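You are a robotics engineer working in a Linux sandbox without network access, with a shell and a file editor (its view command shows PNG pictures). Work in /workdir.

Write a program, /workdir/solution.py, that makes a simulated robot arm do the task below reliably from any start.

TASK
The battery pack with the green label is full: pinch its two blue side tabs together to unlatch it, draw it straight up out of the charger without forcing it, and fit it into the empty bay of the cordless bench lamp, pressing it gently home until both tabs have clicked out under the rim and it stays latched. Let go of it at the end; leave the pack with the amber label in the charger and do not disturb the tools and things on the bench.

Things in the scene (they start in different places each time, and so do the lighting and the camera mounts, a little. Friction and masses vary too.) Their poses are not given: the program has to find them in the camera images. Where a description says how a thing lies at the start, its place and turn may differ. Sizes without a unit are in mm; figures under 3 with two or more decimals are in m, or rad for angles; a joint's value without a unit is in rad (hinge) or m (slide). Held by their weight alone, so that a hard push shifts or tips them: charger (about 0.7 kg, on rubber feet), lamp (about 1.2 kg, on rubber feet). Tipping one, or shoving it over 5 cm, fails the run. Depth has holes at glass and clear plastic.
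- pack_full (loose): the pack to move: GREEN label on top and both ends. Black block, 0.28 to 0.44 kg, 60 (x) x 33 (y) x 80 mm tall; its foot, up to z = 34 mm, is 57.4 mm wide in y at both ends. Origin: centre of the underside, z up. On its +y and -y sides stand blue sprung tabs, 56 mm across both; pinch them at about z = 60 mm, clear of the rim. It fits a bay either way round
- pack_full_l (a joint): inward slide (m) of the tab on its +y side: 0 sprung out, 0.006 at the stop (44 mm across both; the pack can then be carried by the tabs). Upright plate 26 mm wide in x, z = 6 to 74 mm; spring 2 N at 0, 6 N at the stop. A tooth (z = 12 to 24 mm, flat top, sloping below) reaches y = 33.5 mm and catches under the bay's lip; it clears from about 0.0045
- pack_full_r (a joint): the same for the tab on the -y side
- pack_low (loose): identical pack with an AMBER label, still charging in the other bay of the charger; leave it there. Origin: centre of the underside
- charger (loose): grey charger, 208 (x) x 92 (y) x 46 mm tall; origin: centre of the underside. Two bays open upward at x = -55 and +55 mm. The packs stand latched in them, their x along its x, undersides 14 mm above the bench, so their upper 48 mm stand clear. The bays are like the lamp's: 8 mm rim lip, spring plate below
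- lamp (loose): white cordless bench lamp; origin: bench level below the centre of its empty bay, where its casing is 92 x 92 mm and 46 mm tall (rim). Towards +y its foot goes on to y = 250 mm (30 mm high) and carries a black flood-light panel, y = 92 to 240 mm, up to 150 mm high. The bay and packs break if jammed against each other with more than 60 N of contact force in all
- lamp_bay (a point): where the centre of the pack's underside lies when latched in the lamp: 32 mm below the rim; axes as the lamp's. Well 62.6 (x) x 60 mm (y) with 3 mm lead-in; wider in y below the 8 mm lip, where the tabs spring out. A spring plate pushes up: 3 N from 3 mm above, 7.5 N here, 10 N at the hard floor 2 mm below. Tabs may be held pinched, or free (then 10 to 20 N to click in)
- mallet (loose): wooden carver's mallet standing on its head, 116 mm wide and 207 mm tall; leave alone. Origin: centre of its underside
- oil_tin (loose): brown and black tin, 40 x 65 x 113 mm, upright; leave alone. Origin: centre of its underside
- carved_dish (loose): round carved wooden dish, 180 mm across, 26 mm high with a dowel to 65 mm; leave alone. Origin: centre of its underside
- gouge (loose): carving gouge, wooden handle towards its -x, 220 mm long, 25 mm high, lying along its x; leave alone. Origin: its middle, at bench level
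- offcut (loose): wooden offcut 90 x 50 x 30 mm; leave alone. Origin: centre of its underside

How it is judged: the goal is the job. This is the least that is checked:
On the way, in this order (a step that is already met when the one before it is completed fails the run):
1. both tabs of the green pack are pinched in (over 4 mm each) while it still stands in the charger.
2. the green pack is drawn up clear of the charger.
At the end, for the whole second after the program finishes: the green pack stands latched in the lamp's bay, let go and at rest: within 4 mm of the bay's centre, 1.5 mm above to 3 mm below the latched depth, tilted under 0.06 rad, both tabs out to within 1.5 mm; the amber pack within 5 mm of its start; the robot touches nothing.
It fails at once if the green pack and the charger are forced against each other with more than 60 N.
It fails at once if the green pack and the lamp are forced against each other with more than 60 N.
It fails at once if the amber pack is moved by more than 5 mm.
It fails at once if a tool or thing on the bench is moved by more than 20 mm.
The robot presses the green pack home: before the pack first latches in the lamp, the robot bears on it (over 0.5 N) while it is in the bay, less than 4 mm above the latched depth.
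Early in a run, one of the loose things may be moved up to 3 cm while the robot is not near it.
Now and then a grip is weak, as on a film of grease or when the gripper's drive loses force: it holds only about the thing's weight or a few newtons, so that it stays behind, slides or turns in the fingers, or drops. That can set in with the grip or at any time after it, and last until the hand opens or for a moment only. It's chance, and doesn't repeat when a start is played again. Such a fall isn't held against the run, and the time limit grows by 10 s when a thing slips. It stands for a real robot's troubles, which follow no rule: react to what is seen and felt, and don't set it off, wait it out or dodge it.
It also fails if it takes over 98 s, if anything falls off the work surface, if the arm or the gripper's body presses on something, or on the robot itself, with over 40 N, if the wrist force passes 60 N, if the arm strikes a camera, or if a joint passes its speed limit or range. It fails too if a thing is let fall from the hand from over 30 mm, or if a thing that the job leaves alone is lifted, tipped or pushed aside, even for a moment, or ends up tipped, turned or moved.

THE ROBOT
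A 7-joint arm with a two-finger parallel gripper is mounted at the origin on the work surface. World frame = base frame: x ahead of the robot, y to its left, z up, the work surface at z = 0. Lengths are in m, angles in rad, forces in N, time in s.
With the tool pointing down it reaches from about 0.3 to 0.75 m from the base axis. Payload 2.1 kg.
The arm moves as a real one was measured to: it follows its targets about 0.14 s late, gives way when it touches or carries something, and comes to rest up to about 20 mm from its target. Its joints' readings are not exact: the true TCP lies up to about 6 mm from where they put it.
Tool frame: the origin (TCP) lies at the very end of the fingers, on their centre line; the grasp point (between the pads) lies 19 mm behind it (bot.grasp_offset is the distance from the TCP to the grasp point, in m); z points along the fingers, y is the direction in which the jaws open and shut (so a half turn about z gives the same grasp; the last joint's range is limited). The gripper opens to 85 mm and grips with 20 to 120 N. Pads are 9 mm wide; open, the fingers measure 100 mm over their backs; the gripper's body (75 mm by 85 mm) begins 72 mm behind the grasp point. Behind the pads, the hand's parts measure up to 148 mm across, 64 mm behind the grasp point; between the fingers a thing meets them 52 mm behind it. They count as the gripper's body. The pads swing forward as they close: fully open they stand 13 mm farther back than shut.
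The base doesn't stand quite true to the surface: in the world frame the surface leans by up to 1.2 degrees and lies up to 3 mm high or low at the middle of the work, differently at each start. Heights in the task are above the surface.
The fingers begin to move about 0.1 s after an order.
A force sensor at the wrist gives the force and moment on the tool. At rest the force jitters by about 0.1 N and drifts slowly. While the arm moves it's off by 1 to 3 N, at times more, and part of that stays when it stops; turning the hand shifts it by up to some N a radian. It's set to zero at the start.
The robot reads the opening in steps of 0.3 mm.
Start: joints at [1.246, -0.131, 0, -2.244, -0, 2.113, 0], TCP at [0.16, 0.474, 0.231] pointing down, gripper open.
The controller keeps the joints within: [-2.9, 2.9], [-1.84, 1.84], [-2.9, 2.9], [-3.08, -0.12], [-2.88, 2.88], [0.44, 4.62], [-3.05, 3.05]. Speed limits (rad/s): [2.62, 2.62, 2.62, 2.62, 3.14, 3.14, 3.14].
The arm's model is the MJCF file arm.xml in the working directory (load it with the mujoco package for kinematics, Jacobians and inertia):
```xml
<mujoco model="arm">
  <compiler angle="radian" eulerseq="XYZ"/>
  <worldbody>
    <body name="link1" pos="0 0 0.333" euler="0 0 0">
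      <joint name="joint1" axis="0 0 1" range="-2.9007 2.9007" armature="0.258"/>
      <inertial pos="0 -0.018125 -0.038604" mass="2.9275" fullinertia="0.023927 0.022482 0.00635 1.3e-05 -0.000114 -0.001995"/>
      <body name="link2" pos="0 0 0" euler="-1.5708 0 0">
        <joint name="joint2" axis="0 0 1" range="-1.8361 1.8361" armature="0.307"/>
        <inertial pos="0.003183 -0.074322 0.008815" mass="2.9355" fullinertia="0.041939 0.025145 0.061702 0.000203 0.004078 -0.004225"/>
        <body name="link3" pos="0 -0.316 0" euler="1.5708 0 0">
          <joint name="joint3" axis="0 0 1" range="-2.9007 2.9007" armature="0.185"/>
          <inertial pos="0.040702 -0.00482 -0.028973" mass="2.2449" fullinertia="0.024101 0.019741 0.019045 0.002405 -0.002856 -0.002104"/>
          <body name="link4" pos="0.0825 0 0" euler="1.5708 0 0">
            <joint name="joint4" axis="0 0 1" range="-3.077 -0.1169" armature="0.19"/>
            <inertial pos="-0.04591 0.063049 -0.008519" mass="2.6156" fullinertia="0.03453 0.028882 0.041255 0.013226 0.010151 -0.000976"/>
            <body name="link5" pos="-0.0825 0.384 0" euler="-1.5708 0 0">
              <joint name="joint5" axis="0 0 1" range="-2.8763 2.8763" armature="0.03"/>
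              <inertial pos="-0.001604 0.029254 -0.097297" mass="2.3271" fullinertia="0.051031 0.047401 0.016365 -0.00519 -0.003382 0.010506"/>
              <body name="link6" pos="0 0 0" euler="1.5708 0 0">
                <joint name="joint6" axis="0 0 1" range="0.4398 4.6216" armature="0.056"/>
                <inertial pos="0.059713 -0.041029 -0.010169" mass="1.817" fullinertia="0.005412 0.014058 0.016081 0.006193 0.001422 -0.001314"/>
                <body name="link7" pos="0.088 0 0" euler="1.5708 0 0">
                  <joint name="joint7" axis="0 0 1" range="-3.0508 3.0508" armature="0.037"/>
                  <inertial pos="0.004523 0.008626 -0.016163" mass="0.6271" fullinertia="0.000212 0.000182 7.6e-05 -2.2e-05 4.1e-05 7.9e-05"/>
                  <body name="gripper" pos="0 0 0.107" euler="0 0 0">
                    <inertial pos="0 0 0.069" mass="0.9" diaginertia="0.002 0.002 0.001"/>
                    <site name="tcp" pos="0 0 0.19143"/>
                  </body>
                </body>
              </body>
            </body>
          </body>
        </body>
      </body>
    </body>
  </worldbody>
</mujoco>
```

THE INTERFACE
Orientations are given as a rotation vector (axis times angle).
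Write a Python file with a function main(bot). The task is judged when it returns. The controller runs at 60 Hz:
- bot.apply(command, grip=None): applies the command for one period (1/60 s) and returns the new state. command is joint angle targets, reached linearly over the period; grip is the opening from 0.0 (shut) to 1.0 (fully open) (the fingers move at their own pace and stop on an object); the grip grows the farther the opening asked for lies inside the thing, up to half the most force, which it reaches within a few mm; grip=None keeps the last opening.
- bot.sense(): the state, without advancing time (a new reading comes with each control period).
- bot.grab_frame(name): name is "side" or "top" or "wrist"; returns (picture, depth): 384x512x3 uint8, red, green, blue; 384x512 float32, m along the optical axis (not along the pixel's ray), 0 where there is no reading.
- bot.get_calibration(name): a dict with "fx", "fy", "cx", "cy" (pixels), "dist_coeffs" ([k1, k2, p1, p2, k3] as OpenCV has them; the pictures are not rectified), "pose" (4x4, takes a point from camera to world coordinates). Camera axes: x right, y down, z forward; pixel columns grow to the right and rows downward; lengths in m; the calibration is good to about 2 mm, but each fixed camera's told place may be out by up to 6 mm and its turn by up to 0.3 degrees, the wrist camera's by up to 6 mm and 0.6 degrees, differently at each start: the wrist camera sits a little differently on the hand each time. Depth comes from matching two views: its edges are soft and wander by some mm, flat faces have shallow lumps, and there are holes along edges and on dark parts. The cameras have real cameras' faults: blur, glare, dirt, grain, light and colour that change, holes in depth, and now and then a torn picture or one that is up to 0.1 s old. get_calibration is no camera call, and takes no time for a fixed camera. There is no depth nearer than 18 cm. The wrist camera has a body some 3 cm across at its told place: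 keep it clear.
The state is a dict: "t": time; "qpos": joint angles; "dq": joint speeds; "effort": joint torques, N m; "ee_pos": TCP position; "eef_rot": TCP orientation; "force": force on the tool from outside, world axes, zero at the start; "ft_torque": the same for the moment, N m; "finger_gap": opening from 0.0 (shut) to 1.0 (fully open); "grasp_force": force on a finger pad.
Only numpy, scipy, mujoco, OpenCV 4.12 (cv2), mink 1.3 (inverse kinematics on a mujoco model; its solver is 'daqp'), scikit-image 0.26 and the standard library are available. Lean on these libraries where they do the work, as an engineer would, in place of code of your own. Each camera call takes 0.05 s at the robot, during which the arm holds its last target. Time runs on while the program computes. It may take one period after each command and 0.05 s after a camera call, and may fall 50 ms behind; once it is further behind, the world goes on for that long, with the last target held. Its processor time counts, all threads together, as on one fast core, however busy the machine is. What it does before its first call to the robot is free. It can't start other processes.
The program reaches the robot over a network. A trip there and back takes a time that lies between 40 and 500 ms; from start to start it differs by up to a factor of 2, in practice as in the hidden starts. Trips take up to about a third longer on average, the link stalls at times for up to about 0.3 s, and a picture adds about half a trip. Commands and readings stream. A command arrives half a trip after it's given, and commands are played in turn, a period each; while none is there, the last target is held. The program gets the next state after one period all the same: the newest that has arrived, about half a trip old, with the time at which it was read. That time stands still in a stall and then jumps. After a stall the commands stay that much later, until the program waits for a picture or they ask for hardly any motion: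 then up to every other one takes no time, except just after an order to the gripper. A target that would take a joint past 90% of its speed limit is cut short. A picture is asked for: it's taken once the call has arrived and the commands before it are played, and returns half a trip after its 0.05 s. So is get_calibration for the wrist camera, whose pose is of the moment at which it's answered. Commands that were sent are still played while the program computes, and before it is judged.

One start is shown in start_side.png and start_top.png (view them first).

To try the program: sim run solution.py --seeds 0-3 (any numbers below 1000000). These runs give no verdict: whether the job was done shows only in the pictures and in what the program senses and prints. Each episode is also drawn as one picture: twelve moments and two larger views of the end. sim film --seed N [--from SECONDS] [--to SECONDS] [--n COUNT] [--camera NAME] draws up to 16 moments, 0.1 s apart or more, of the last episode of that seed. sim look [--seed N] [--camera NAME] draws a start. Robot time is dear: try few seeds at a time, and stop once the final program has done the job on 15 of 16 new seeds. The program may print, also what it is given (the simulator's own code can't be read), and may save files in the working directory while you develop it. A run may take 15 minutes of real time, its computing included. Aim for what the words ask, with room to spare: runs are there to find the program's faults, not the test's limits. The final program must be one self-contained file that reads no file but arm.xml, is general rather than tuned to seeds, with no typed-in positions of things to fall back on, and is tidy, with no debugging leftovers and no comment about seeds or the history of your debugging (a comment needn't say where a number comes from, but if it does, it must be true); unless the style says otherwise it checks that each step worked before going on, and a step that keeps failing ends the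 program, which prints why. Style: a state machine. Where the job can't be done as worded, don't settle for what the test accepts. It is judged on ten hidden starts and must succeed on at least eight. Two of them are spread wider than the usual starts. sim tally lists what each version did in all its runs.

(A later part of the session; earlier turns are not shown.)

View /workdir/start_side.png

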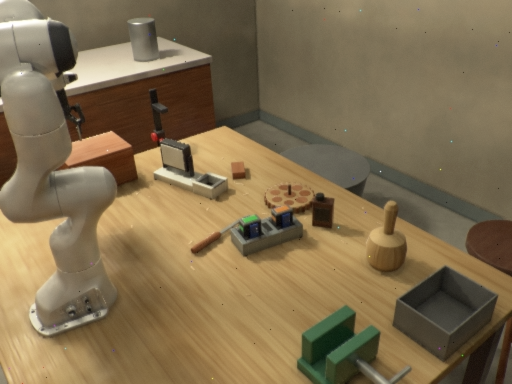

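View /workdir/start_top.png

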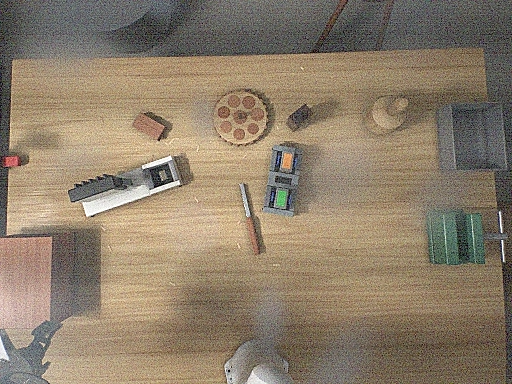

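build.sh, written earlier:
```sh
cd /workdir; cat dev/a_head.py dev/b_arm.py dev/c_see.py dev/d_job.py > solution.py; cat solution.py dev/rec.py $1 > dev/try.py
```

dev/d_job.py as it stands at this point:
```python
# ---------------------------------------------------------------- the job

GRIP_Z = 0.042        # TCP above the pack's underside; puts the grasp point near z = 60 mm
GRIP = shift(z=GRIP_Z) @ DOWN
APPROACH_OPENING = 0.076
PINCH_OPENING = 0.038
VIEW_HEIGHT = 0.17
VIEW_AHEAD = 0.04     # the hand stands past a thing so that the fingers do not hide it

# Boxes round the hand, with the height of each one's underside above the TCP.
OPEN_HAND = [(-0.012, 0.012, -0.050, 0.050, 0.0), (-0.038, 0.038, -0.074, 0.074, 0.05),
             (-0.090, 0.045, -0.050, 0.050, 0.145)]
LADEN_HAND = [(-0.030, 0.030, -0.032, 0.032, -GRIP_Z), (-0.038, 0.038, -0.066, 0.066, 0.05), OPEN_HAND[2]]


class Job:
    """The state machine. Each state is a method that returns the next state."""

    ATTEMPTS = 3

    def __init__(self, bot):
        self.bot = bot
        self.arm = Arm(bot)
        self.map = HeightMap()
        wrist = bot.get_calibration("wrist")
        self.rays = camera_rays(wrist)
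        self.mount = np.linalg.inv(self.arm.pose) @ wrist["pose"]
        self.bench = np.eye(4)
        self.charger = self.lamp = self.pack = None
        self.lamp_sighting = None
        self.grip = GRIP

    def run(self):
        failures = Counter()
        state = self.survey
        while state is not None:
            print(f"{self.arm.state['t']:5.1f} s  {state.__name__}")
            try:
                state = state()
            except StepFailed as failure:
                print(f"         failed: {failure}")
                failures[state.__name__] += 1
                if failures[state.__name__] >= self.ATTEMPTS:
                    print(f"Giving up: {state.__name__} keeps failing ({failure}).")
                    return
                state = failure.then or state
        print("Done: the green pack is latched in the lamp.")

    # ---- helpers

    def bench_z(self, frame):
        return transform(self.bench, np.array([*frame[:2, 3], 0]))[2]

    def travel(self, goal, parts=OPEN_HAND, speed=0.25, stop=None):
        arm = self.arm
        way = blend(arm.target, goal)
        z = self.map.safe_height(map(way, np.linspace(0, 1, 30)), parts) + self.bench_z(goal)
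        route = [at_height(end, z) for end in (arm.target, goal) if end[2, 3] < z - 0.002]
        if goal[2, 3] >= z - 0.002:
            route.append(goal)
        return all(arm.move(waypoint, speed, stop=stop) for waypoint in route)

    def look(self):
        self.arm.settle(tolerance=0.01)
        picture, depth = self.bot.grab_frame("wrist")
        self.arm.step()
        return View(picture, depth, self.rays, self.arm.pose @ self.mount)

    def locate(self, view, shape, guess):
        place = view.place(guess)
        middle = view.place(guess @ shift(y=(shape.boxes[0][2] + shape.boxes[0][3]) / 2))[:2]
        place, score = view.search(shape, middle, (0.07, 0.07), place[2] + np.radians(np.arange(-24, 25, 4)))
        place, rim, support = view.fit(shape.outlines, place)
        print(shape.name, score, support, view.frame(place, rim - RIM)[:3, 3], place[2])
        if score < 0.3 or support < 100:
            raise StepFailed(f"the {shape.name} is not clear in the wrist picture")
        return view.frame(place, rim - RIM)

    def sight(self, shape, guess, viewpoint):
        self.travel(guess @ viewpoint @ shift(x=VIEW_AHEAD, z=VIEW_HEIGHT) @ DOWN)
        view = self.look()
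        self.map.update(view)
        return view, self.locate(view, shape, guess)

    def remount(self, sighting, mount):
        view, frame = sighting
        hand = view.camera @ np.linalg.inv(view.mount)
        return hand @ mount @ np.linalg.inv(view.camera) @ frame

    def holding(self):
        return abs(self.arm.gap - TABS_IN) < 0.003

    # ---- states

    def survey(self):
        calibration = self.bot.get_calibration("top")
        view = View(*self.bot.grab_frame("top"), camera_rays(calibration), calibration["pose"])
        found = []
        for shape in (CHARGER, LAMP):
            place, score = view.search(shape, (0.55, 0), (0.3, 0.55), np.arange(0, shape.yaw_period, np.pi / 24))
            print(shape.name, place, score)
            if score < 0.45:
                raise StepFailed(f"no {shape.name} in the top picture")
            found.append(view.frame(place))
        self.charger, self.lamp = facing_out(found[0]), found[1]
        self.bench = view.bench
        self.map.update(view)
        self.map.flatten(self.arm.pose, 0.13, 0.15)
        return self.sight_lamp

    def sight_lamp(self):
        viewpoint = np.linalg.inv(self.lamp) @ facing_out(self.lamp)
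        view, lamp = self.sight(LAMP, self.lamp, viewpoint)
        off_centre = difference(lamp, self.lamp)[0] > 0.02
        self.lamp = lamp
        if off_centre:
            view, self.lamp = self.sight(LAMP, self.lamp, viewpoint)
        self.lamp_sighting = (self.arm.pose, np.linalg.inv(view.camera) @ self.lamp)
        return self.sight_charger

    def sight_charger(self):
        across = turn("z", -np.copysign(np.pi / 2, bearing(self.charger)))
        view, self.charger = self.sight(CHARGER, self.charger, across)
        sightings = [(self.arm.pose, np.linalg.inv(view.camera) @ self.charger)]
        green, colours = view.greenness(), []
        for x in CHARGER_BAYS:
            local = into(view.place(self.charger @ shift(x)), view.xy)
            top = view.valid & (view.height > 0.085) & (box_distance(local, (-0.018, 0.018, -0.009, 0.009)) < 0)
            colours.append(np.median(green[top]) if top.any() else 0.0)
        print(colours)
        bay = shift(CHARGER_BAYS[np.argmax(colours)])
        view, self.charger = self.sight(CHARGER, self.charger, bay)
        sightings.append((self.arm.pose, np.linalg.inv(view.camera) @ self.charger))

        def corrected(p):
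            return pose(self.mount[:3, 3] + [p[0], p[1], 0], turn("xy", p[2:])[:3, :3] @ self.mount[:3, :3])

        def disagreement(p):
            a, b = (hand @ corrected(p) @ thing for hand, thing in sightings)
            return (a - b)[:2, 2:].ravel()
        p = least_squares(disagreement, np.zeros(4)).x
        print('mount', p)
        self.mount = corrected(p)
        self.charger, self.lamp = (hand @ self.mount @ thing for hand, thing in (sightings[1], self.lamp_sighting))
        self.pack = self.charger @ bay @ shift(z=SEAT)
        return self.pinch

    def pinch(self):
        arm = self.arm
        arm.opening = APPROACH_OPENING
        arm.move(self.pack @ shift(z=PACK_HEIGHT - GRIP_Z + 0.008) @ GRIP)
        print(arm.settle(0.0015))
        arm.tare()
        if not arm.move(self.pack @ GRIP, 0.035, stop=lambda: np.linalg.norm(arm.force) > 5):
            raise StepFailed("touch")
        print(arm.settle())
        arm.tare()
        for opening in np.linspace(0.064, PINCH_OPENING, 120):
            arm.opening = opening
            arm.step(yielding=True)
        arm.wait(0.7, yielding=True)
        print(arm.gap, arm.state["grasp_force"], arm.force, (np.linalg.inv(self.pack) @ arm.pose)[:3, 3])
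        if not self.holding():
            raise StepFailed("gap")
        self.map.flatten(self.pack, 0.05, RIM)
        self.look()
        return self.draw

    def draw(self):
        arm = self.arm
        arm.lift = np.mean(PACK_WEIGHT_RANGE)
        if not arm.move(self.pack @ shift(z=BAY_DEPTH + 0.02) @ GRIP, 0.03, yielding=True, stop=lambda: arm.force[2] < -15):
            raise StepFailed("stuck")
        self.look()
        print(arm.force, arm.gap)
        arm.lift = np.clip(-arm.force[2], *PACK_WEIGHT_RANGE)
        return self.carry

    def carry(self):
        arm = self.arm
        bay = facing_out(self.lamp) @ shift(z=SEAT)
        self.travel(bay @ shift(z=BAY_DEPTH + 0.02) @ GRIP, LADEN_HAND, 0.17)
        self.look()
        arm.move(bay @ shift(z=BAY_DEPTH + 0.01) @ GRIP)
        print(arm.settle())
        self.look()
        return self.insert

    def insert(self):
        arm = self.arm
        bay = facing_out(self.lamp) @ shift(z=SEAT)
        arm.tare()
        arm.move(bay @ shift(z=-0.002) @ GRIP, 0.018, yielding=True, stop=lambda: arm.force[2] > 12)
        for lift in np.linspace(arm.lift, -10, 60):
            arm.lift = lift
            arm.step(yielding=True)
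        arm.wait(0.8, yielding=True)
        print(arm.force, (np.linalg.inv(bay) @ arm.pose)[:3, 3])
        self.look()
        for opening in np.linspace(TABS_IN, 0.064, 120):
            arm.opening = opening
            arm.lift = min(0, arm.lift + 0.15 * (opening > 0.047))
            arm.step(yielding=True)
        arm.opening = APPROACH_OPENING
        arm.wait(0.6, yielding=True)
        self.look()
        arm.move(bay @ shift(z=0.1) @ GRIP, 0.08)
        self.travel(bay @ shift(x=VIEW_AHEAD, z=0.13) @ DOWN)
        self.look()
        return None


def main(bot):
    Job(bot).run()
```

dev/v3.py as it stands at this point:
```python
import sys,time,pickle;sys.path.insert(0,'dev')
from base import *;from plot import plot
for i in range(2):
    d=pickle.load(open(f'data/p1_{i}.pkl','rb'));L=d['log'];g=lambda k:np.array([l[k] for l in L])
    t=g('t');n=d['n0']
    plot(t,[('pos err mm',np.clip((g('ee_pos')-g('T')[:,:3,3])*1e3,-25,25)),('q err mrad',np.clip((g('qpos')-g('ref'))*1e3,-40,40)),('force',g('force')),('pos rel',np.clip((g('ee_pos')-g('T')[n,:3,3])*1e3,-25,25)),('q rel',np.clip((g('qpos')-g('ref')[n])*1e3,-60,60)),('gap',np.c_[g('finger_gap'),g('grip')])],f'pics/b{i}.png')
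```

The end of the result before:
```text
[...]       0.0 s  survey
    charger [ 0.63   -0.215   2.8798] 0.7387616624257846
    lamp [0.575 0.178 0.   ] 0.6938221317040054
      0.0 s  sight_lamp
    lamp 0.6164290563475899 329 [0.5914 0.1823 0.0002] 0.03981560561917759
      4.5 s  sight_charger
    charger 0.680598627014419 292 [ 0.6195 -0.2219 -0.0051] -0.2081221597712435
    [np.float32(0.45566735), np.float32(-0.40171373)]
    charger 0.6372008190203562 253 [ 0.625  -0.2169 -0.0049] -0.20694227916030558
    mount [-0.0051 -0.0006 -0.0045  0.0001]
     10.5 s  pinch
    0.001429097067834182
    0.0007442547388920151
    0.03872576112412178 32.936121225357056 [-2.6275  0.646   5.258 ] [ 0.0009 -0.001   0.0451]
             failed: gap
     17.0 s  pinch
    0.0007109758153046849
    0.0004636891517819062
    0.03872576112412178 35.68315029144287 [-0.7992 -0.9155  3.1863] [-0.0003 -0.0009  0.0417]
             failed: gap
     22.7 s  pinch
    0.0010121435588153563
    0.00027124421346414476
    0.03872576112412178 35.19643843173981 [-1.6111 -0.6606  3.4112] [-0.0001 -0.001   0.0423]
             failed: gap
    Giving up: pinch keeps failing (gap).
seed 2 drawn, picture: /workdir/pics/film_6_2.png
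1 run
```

```bash
cd /workdir; python dev/show.py da58f8 0 23
```

View /workdir/pics/b.png

View /workdir/pics/film_6_2.png

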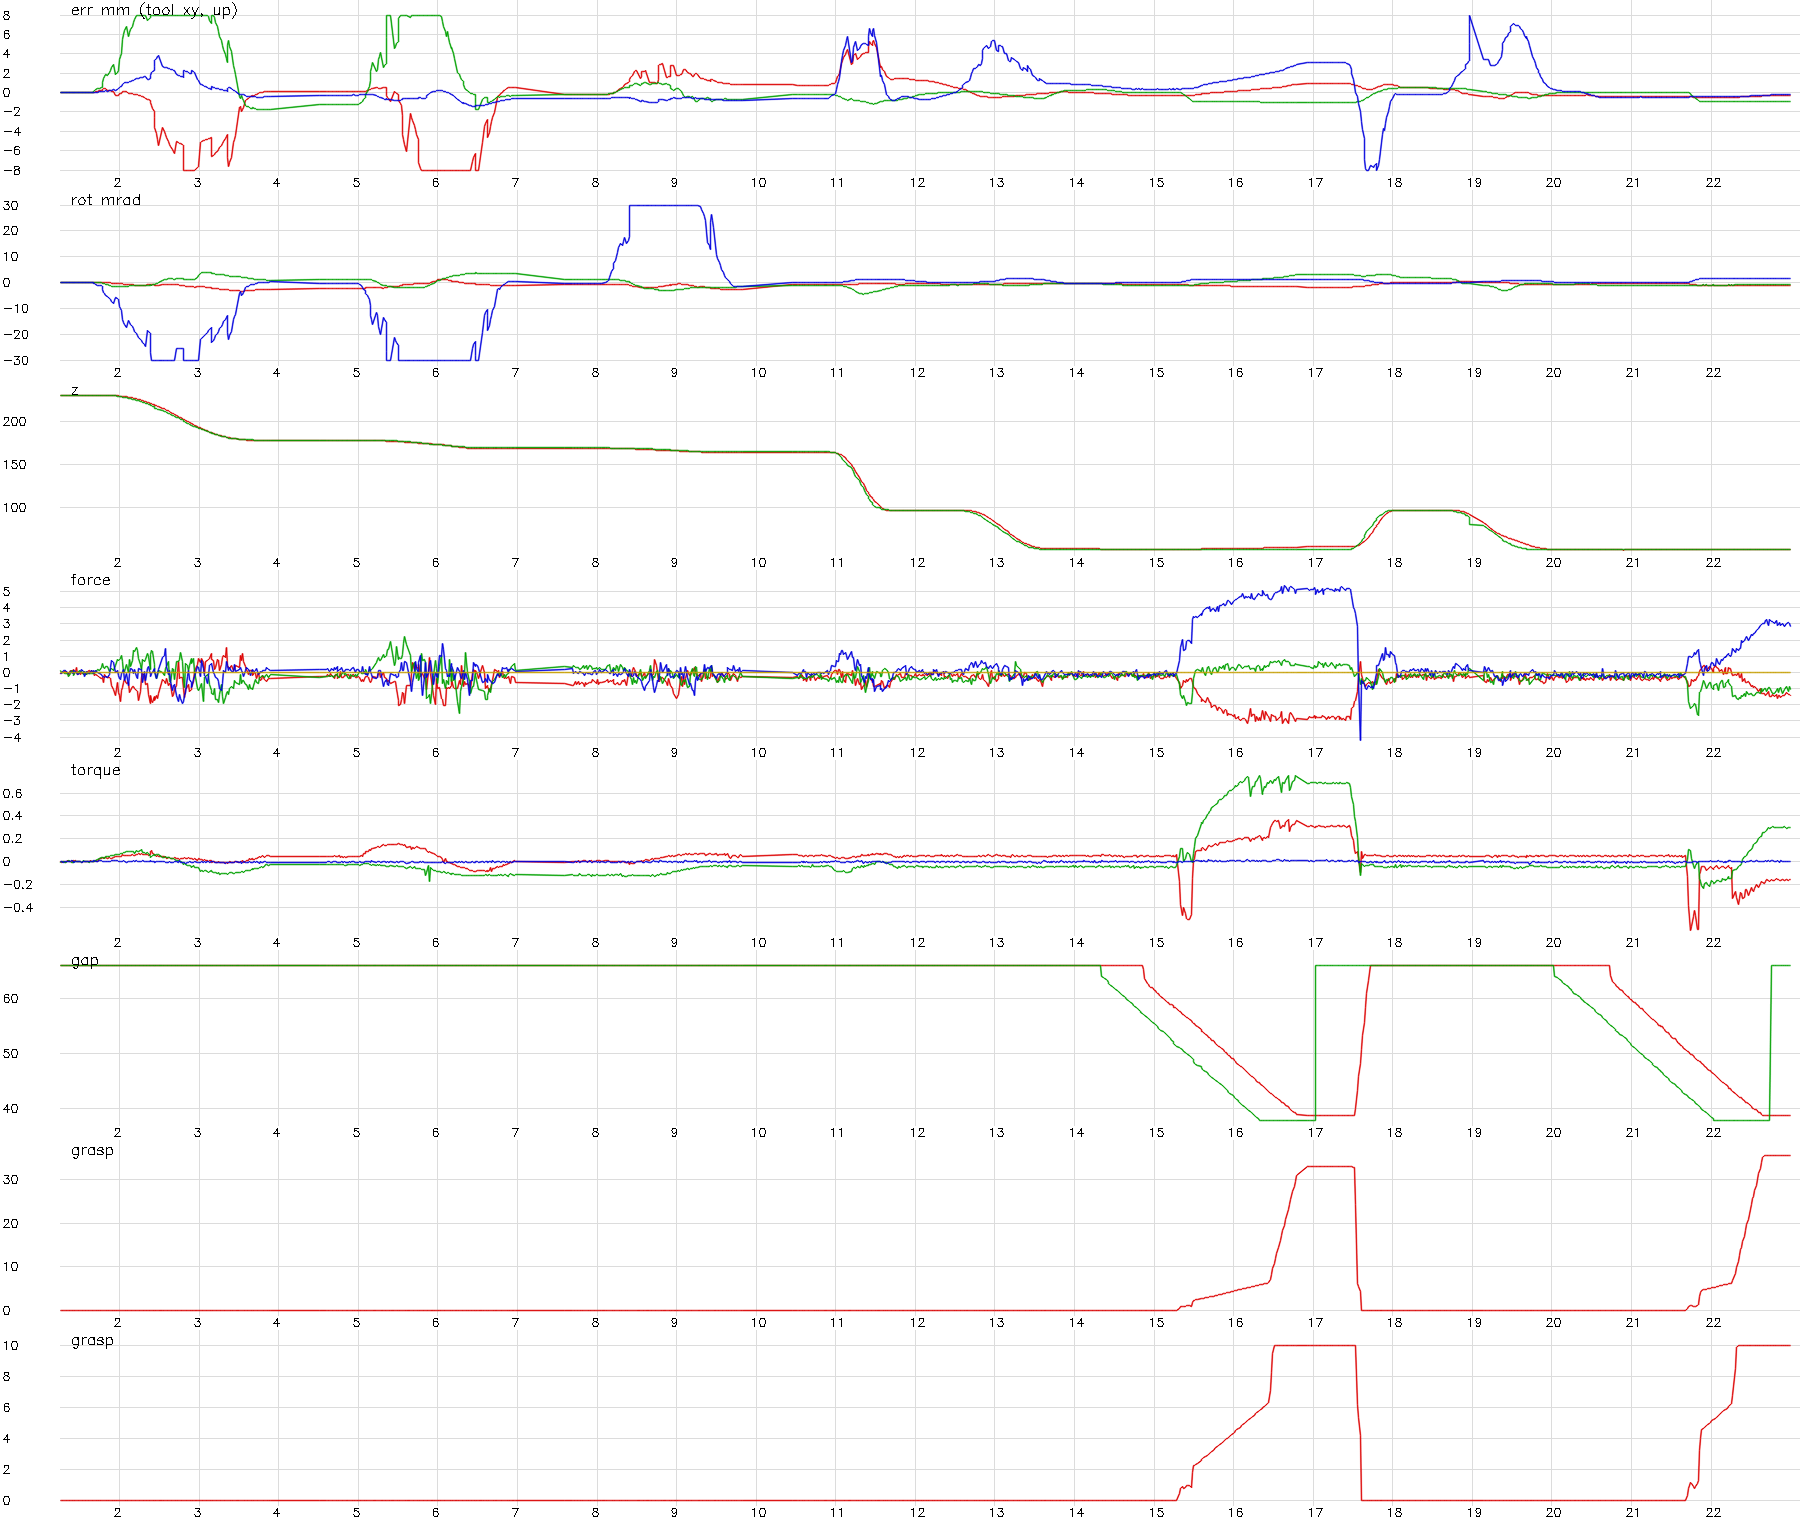

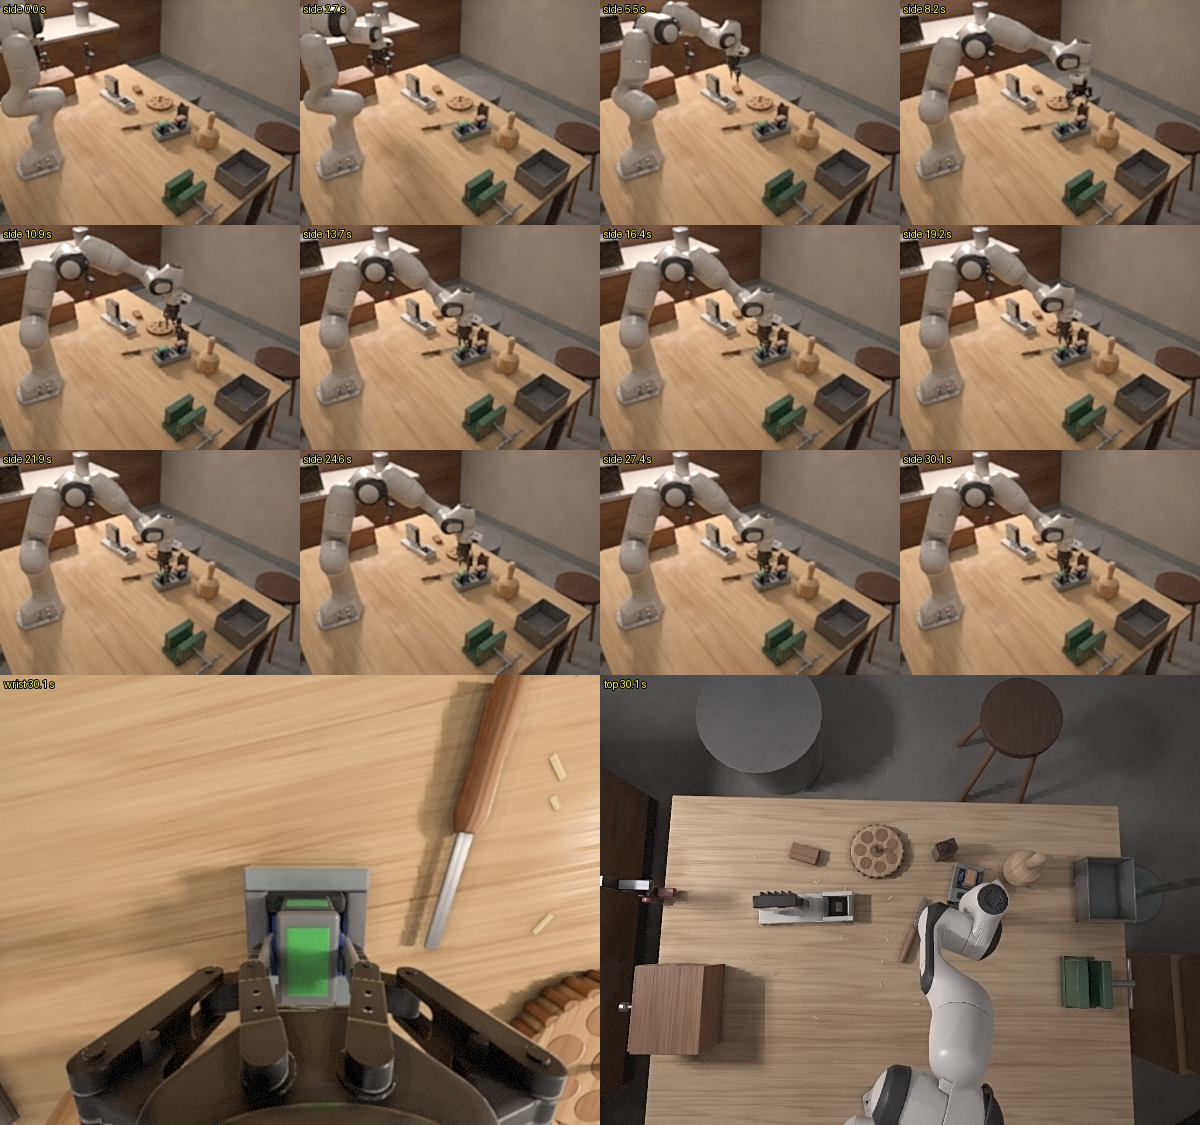

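```bash
cd /workdir; python - <<'E'
p='dev/d_job.py';s=open(p).read()
s=s.replace("return abs(self.arm.gap - TABS_IN) < 0.003","return self.arm.state['grasp_force'] > 15").replace("PINCH_OPENING = 0.038","PINCH_OPENING = 0.034")
open(p,'w').write(s)
E
sh dev/build.sh; sim run dev/try.py --seeds 1
```

```text
seed 1: ran (40.28 s, 0.51 s of it while the program computed)
  peaks (forces smoothed over 0.04 s; joint_speed as a share of its limit): {'wrist_N': 13.31, 'joint_speed': 0.6}
  printed:
    /workdir/data/r_7f731a.pkl
      0.0 s  survey
    charger [ 0.625  -0.145   0.2618] 0.7769246315733672
    lamp [0.605 0.168 0.   ] 0.6775288526816021
      0.0 s  sight_lamp
    lamp 0.5689069925322471 359 [ 0.6313  0.1387 -0.0009] -0.024383272741430543
    lamp 0.6338321558893415 338 [ 0.6313  0.1384 -0.001 ] -0.02619554114613293
      6.0 s  sight_charger
    charger 0.6724274742896522 294 [ 0.6185 -0.1635 -0.0004] 0.27060236539756677
    [np.float32(0.6944145), np.float32(-0.7175961)]
    charger 0.6082617684478372 230 [ 0.628  -0.1605 -0.0005] 0.2711911691126607
    mount [-0.0039 -0.004   0.0021 -0.0039]
     11.4 s  pinch
    0.0011083677707426282
    0.0005843556582857288
    0.035180444964871195 53.524288759763294 [-1.8832  0.6157  5.0796] [ 0.0011 -0.0009  0.0453]
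     18.5 s  draw
    [-0.0051 -0.1467 -4.6966] 0.035180444964871195
     21.3 s  carry
    0.0007043020206962423
     26.9 s  insert
    [ 0.3873  0.6062 14.7022] [0.0007 0.0001 0.0446]
    Done: the green pack is latched in the lamp.
seed 1 drawn, picture: /workdir/pics/film_7_1.png
1 run
```

```bash
cd /workdir; python dev/show.py 7f731a 13 50
```

View /workdir/pics/b.png

View /workdir/pics/a.png

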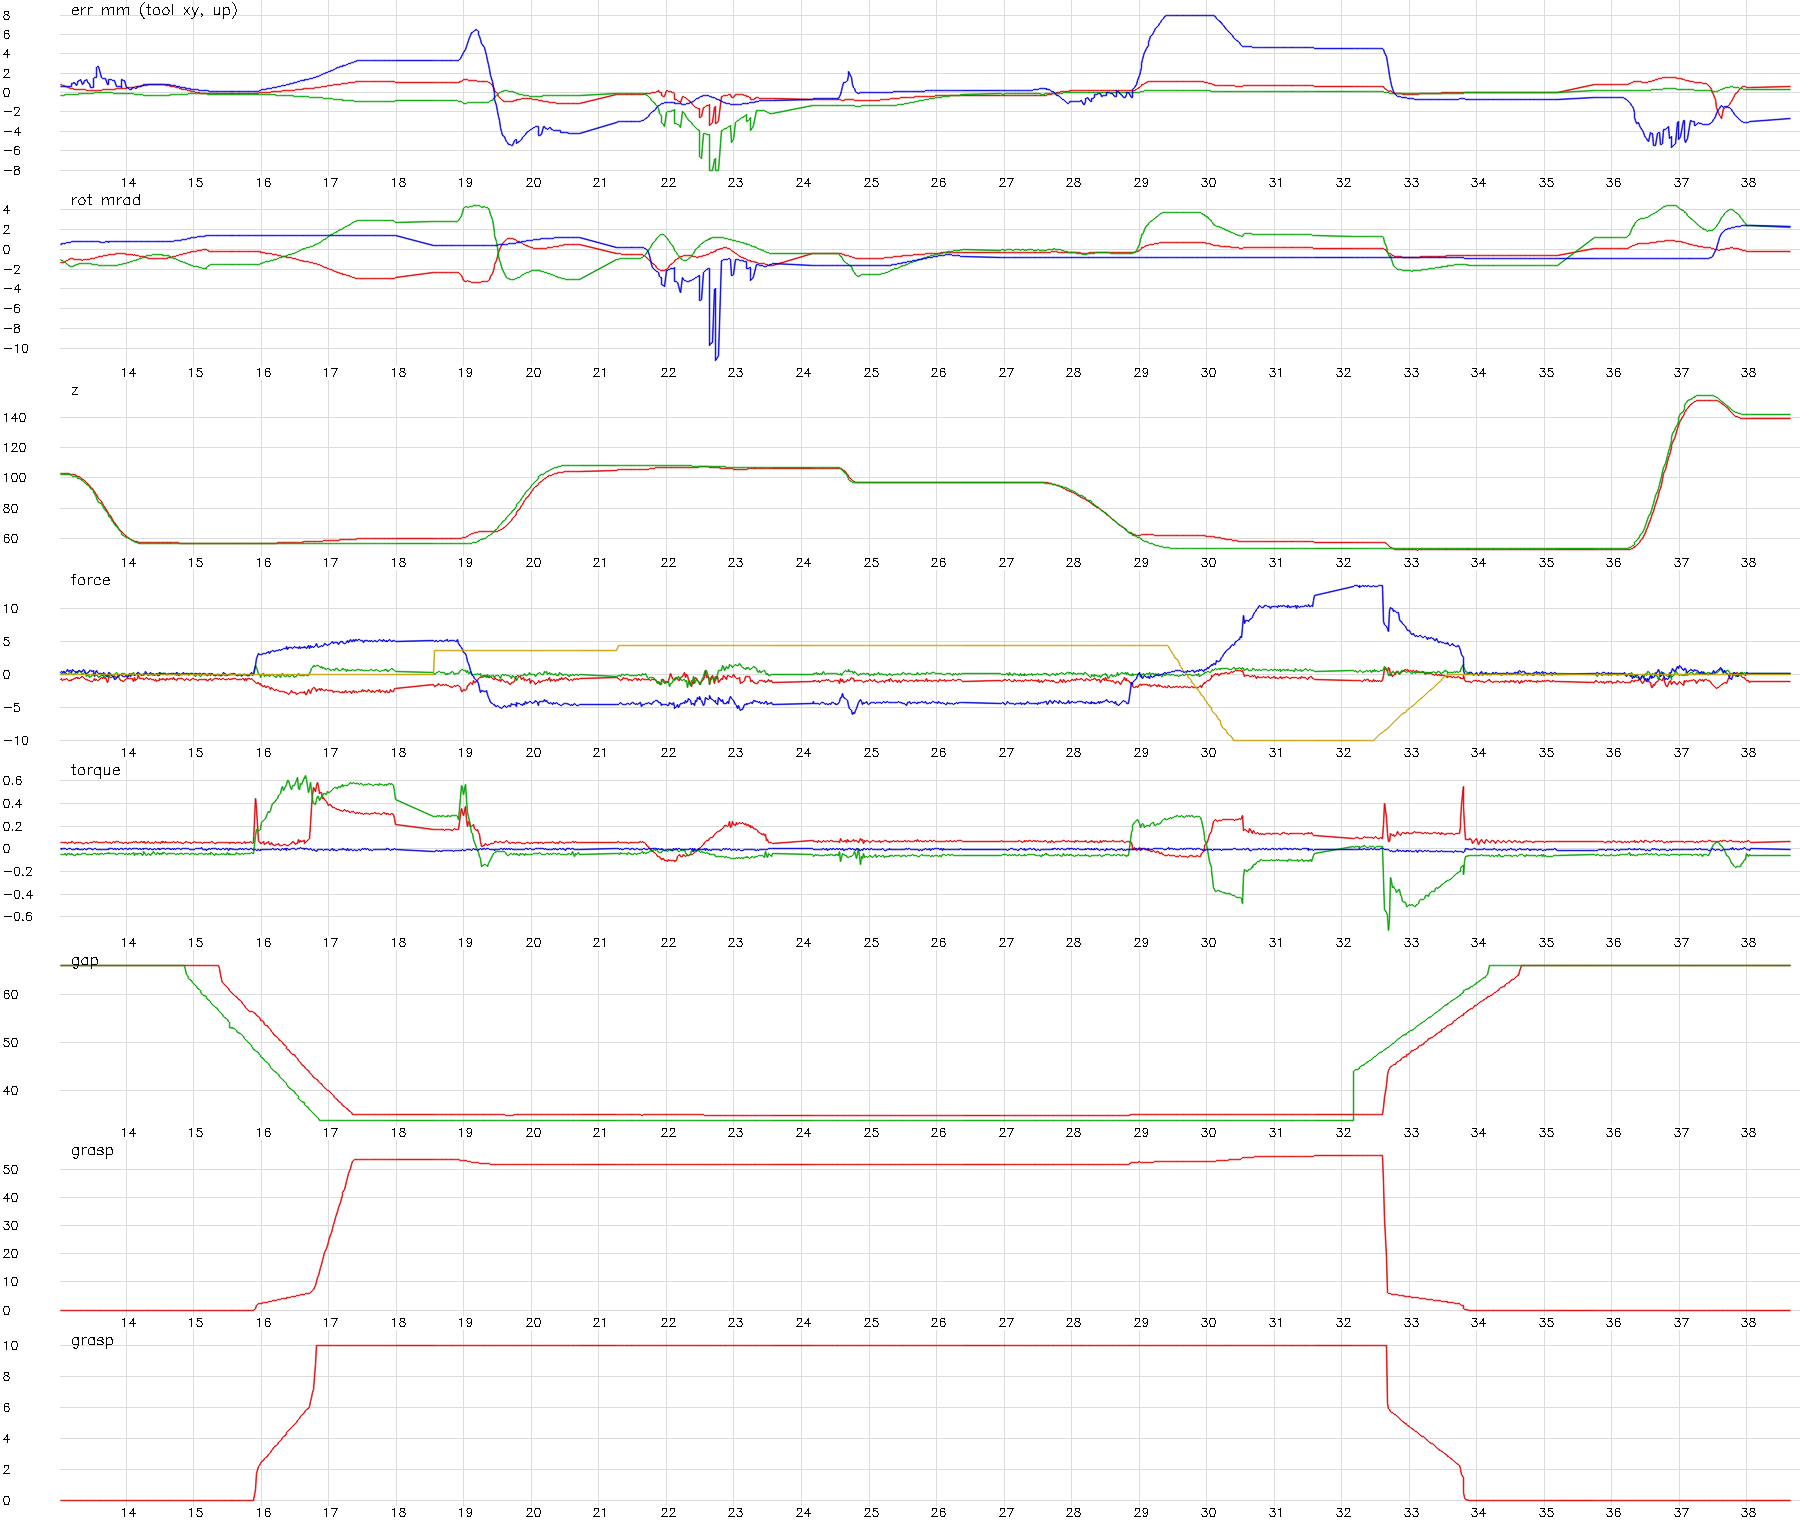

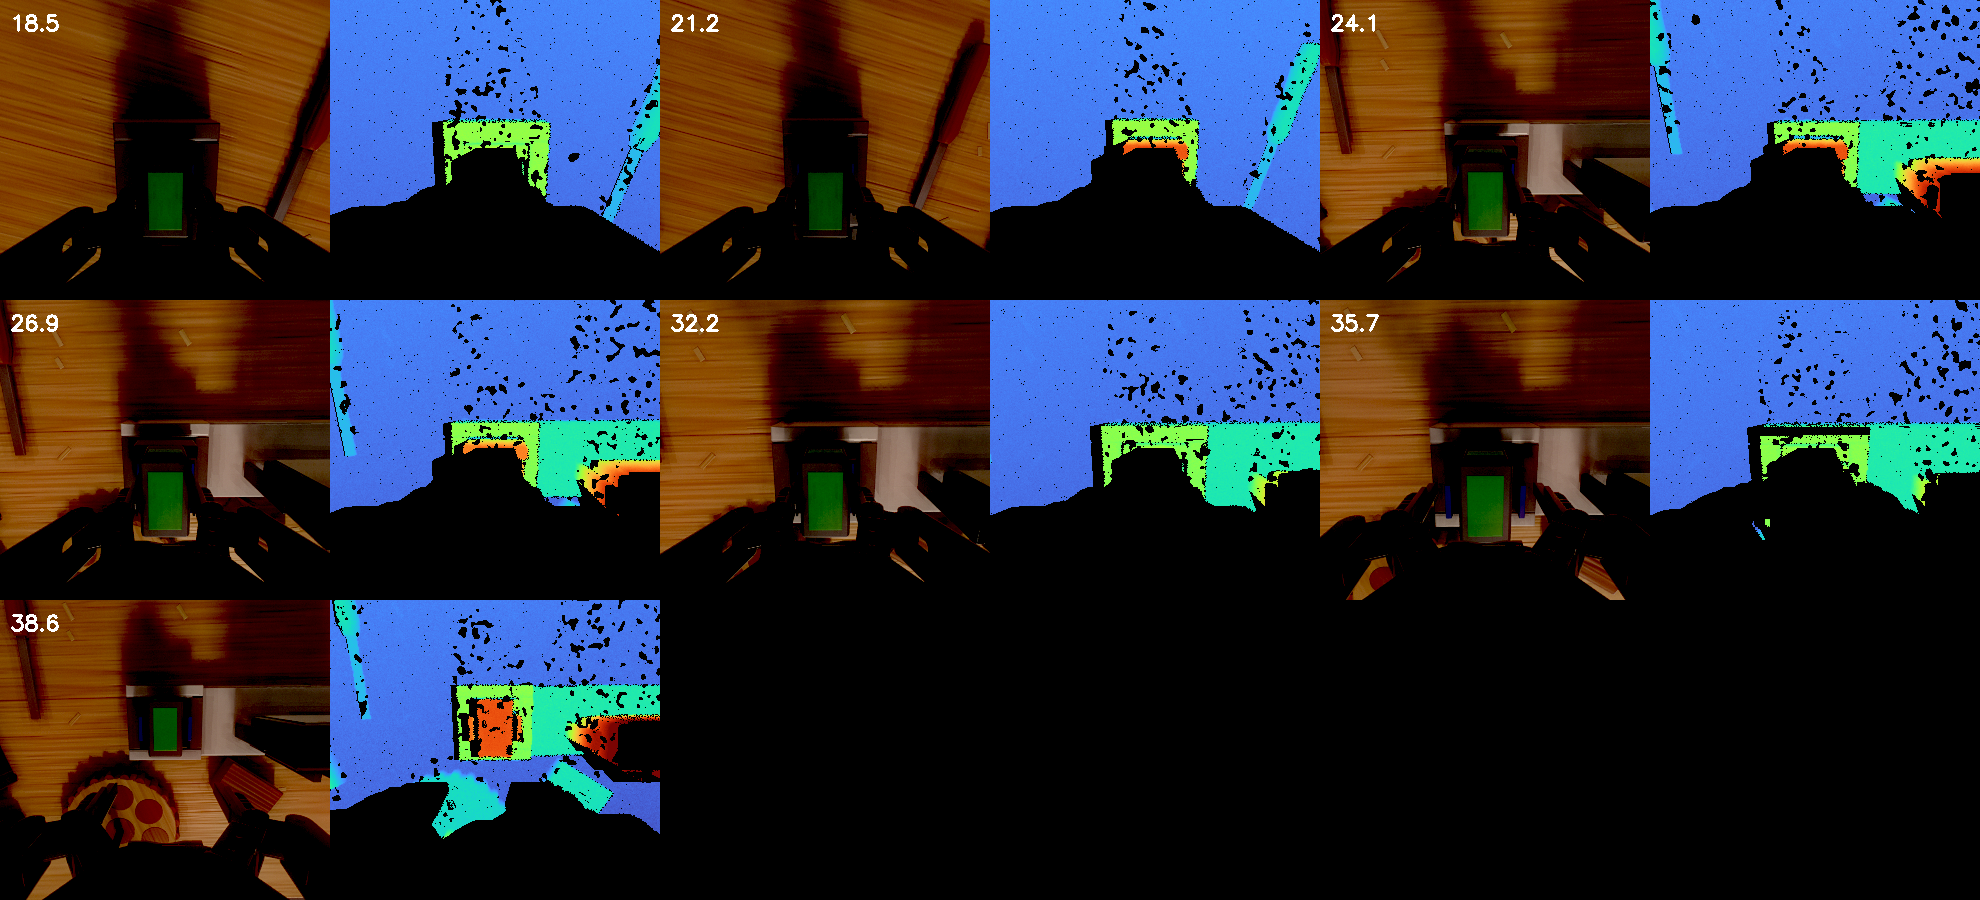

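```bash
cd /workdir; cat > dev/t_lab.py <<'E'
import sys,pickle,time;sys.path.insert(0,'dev')
exec(open('solution.py').read())
from skimage.measure import find_contours
from scipy.ndimage import map_coordinates
np.set_printoptions(precision=1,suppress=True,linewidth=160)
def outline(im,rays):
    r,g,b=cv2.split(im.astype(np.float32));ex=g-np.maximum(r,b)
    m=(cv2.GaussianBlur(ex/(g+np.maximum(r,b)+12),(0,0),.8)>.12).astype(np.uint8)
    n,lab,st,_=cv2.connectedComponentsWithStats(m);k=1+st[1:,4].argmax();M=(lab==k).astype(np.uint8)
    K=np.ones((5,5),np.uint8);inside=np.median(ex[cv2.erode(M,K)>0]);out=np.median(ex[(cv2.dilate(M,np.ones((7,7)))>0)&(cv2.dilate(M,K)==0)])
    c=max(find_contours(np.where(cv2.dilate(M,K)>0,ex,out),(inside+out)/2),key=len)
    return np.c_[[map_coordinates(rays[...,i],c.T,order=1) for i in range(3)]].T
def hit(R,cam):
    d=R@cam[:3,:3].T;return cam[:2,3]-d[:,:2]*(cam[2,3]/d[:,2:])
def size(v):
    R=outline(v.picture,v.rays);top=np.median(v.height[(v.greenness()>.2)&v.valid]);cam=np.linalg.inv(v.bench@shift(z=top))@v.camera;P=hit(R,cam)
    (cx,cy),(w,h),a=cv2.minAreaRect((P*1e3).astype(np.float32));a=np.radians(a)+(np.pi/2 if w<h else 0)
    r=least_squares(lambda p:box_distance(into(p,P),(-p[3],p[3],-p[4],p[4])),[cx/1e3,cy/1e3,a,.022,.012],loss='cauchy',f_scale=.0005);return r.x,top
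for i in range(2):
    d=pickle.load(open(f'data/p1_{i}.pkl','rb'));ch=d['coarse'][0]
    for tag,im,dep,c,st in d['shots'][3:]:
        v=View(im,dep,camera_rays(c),c['pose']);p,top=size(v)
        q,_=v.search(CHARGER,ch[1:3],(.05,.05),ch[3]+np.radians(np.arange(-8,9,4)));q,_,_=v.fit(CHARGER.outlines,q)
        print(p[3:]*2e3,round(top*1e3,1),into(q,p[:2])*1e3,round(np.degrees(wrap(2*(p[2]-q[2]))/2),1))
d=pickle.load(open('data/r_7f731a.pkl','rb'))
for s in d['shots'][5:]:
    R=outline(s['im'],d['rays'])
    def f(p):
        T=np.linalg.inv(GRIP)@shift(*p[:3])@turn('y',p[3])@shift(z=.08)
        return box_distance(hit(R,np.linalg.inv(T)@s['mount']),(-.022,.022,-.0115,.0115))
    t=time.process_time();r=least_squares(f,np.zeros(4),loss='cauchy',f_scale=.0005,x_scale=[1,1,1,10]);print('%.1f'%s['st']['t'],r.x*[1e3,1e3,1e3,57.3],np.std(r.fun)*1e3,time.process_time()-t)
    if s['st']['t']<30:
        hand=pose(s['st']['ee_pos'],Rotation.from_rotvec(s['st']['eef_rot']).as_matrix());v=View(s['im'],s['dep'],d['rays'],hand@s['mount'])
        if s['st']['t']>23:
            g=v.place(s['lamp']);p,sc=v.search(LAMP,v.place(s['lamp']@shift(y=.102))[:2],(.07,.07),g[2]+np.radians(np.arange(-24,25,4)));p2,l,n=v.fit(LAMP.outlines,p);print('   lamp',sc,n,(p-g)*[1e3,1e3,57.3],(p2-g)*[1e3,1e3,57.3],(np.linalg.inv(s['lamp'])@v.frame(p2,l-RIM))[:3,2:].T*1e3)
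E
python dev/t_lab.py
```

```text
[43.6 23.3] 95.5 [-55.2   0.4] -0.1
[43.7 23.6] 95.4 [-55.2   0.5] -0.1
[43.7 23.5] 95.4 [-55.2   0.6] -0.2
[43.4 23.2] 95.5 [-55.  -1.] 0.1
[43.4 23.4] 95.4 [-54.1   0.1] 0.1
[43.6 23.4] 95.6 [-55.    0.5] -0.2
[43.6 23.5] 95.3 [-55.1   0.4] -0.1
[121.5 119.7] 93.9 [152.  330.7] 10.8
[43.8 23.7] 95.4 [55.8 -0.1] 0.1
[43.8 23.7] 95.4 [55.3 -0.5] -0.1
[43.9 23.7] 95.5 [55.7  0.5] -0.2
[99.5 36.5] 95.4 [136.9 291.5] 72.8
[43.7 23.6] 95.4 [55.9 -0.4] -0.2
[43.7 23.6] 95.4 [55.8 -0.7] -0.0
18.5 [-5.6  0.2 -2.   3.3] 0.09605285701378401 0.0052204920000002986
21.2 [-4.4  0.2 -3.   2.7] 0.1294593564210837 0.005990524999999636
24.1 [-7.8  0.1 -0.1  4. ] 0.0620945076138139 0.00666442399999978
   lamp 0.3749681771894094 343 [-0. -0.  0.] [-0.8 -0.4  0.2] [[  -0.4   -0.6 1000. ]
 [  -0.8   -0.4    0.2]]
26.9 [-7.8  0.1 -0.   3.9] 0.06185238405747723 0.005993061999999938
   lamp 0.3664608791581806 355 [-0. -0.  0.] [-1.1 -0.1  0. ] [[   0.5    0.1 1000. ]
 [  -1.1   -0.2    0.2]]
32.2 [-7.4  0.2 -0.2  3.9] 0.06791149474420492 0.005587693000000282
35.7 [-7.8  0.1  8.   3.7] 0.09246908190212397 0.00608831299999979
38.6 [-68.5  11.7 130.8 -15.7] 4.5056209835525014e-10 0.009446656000000164
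```

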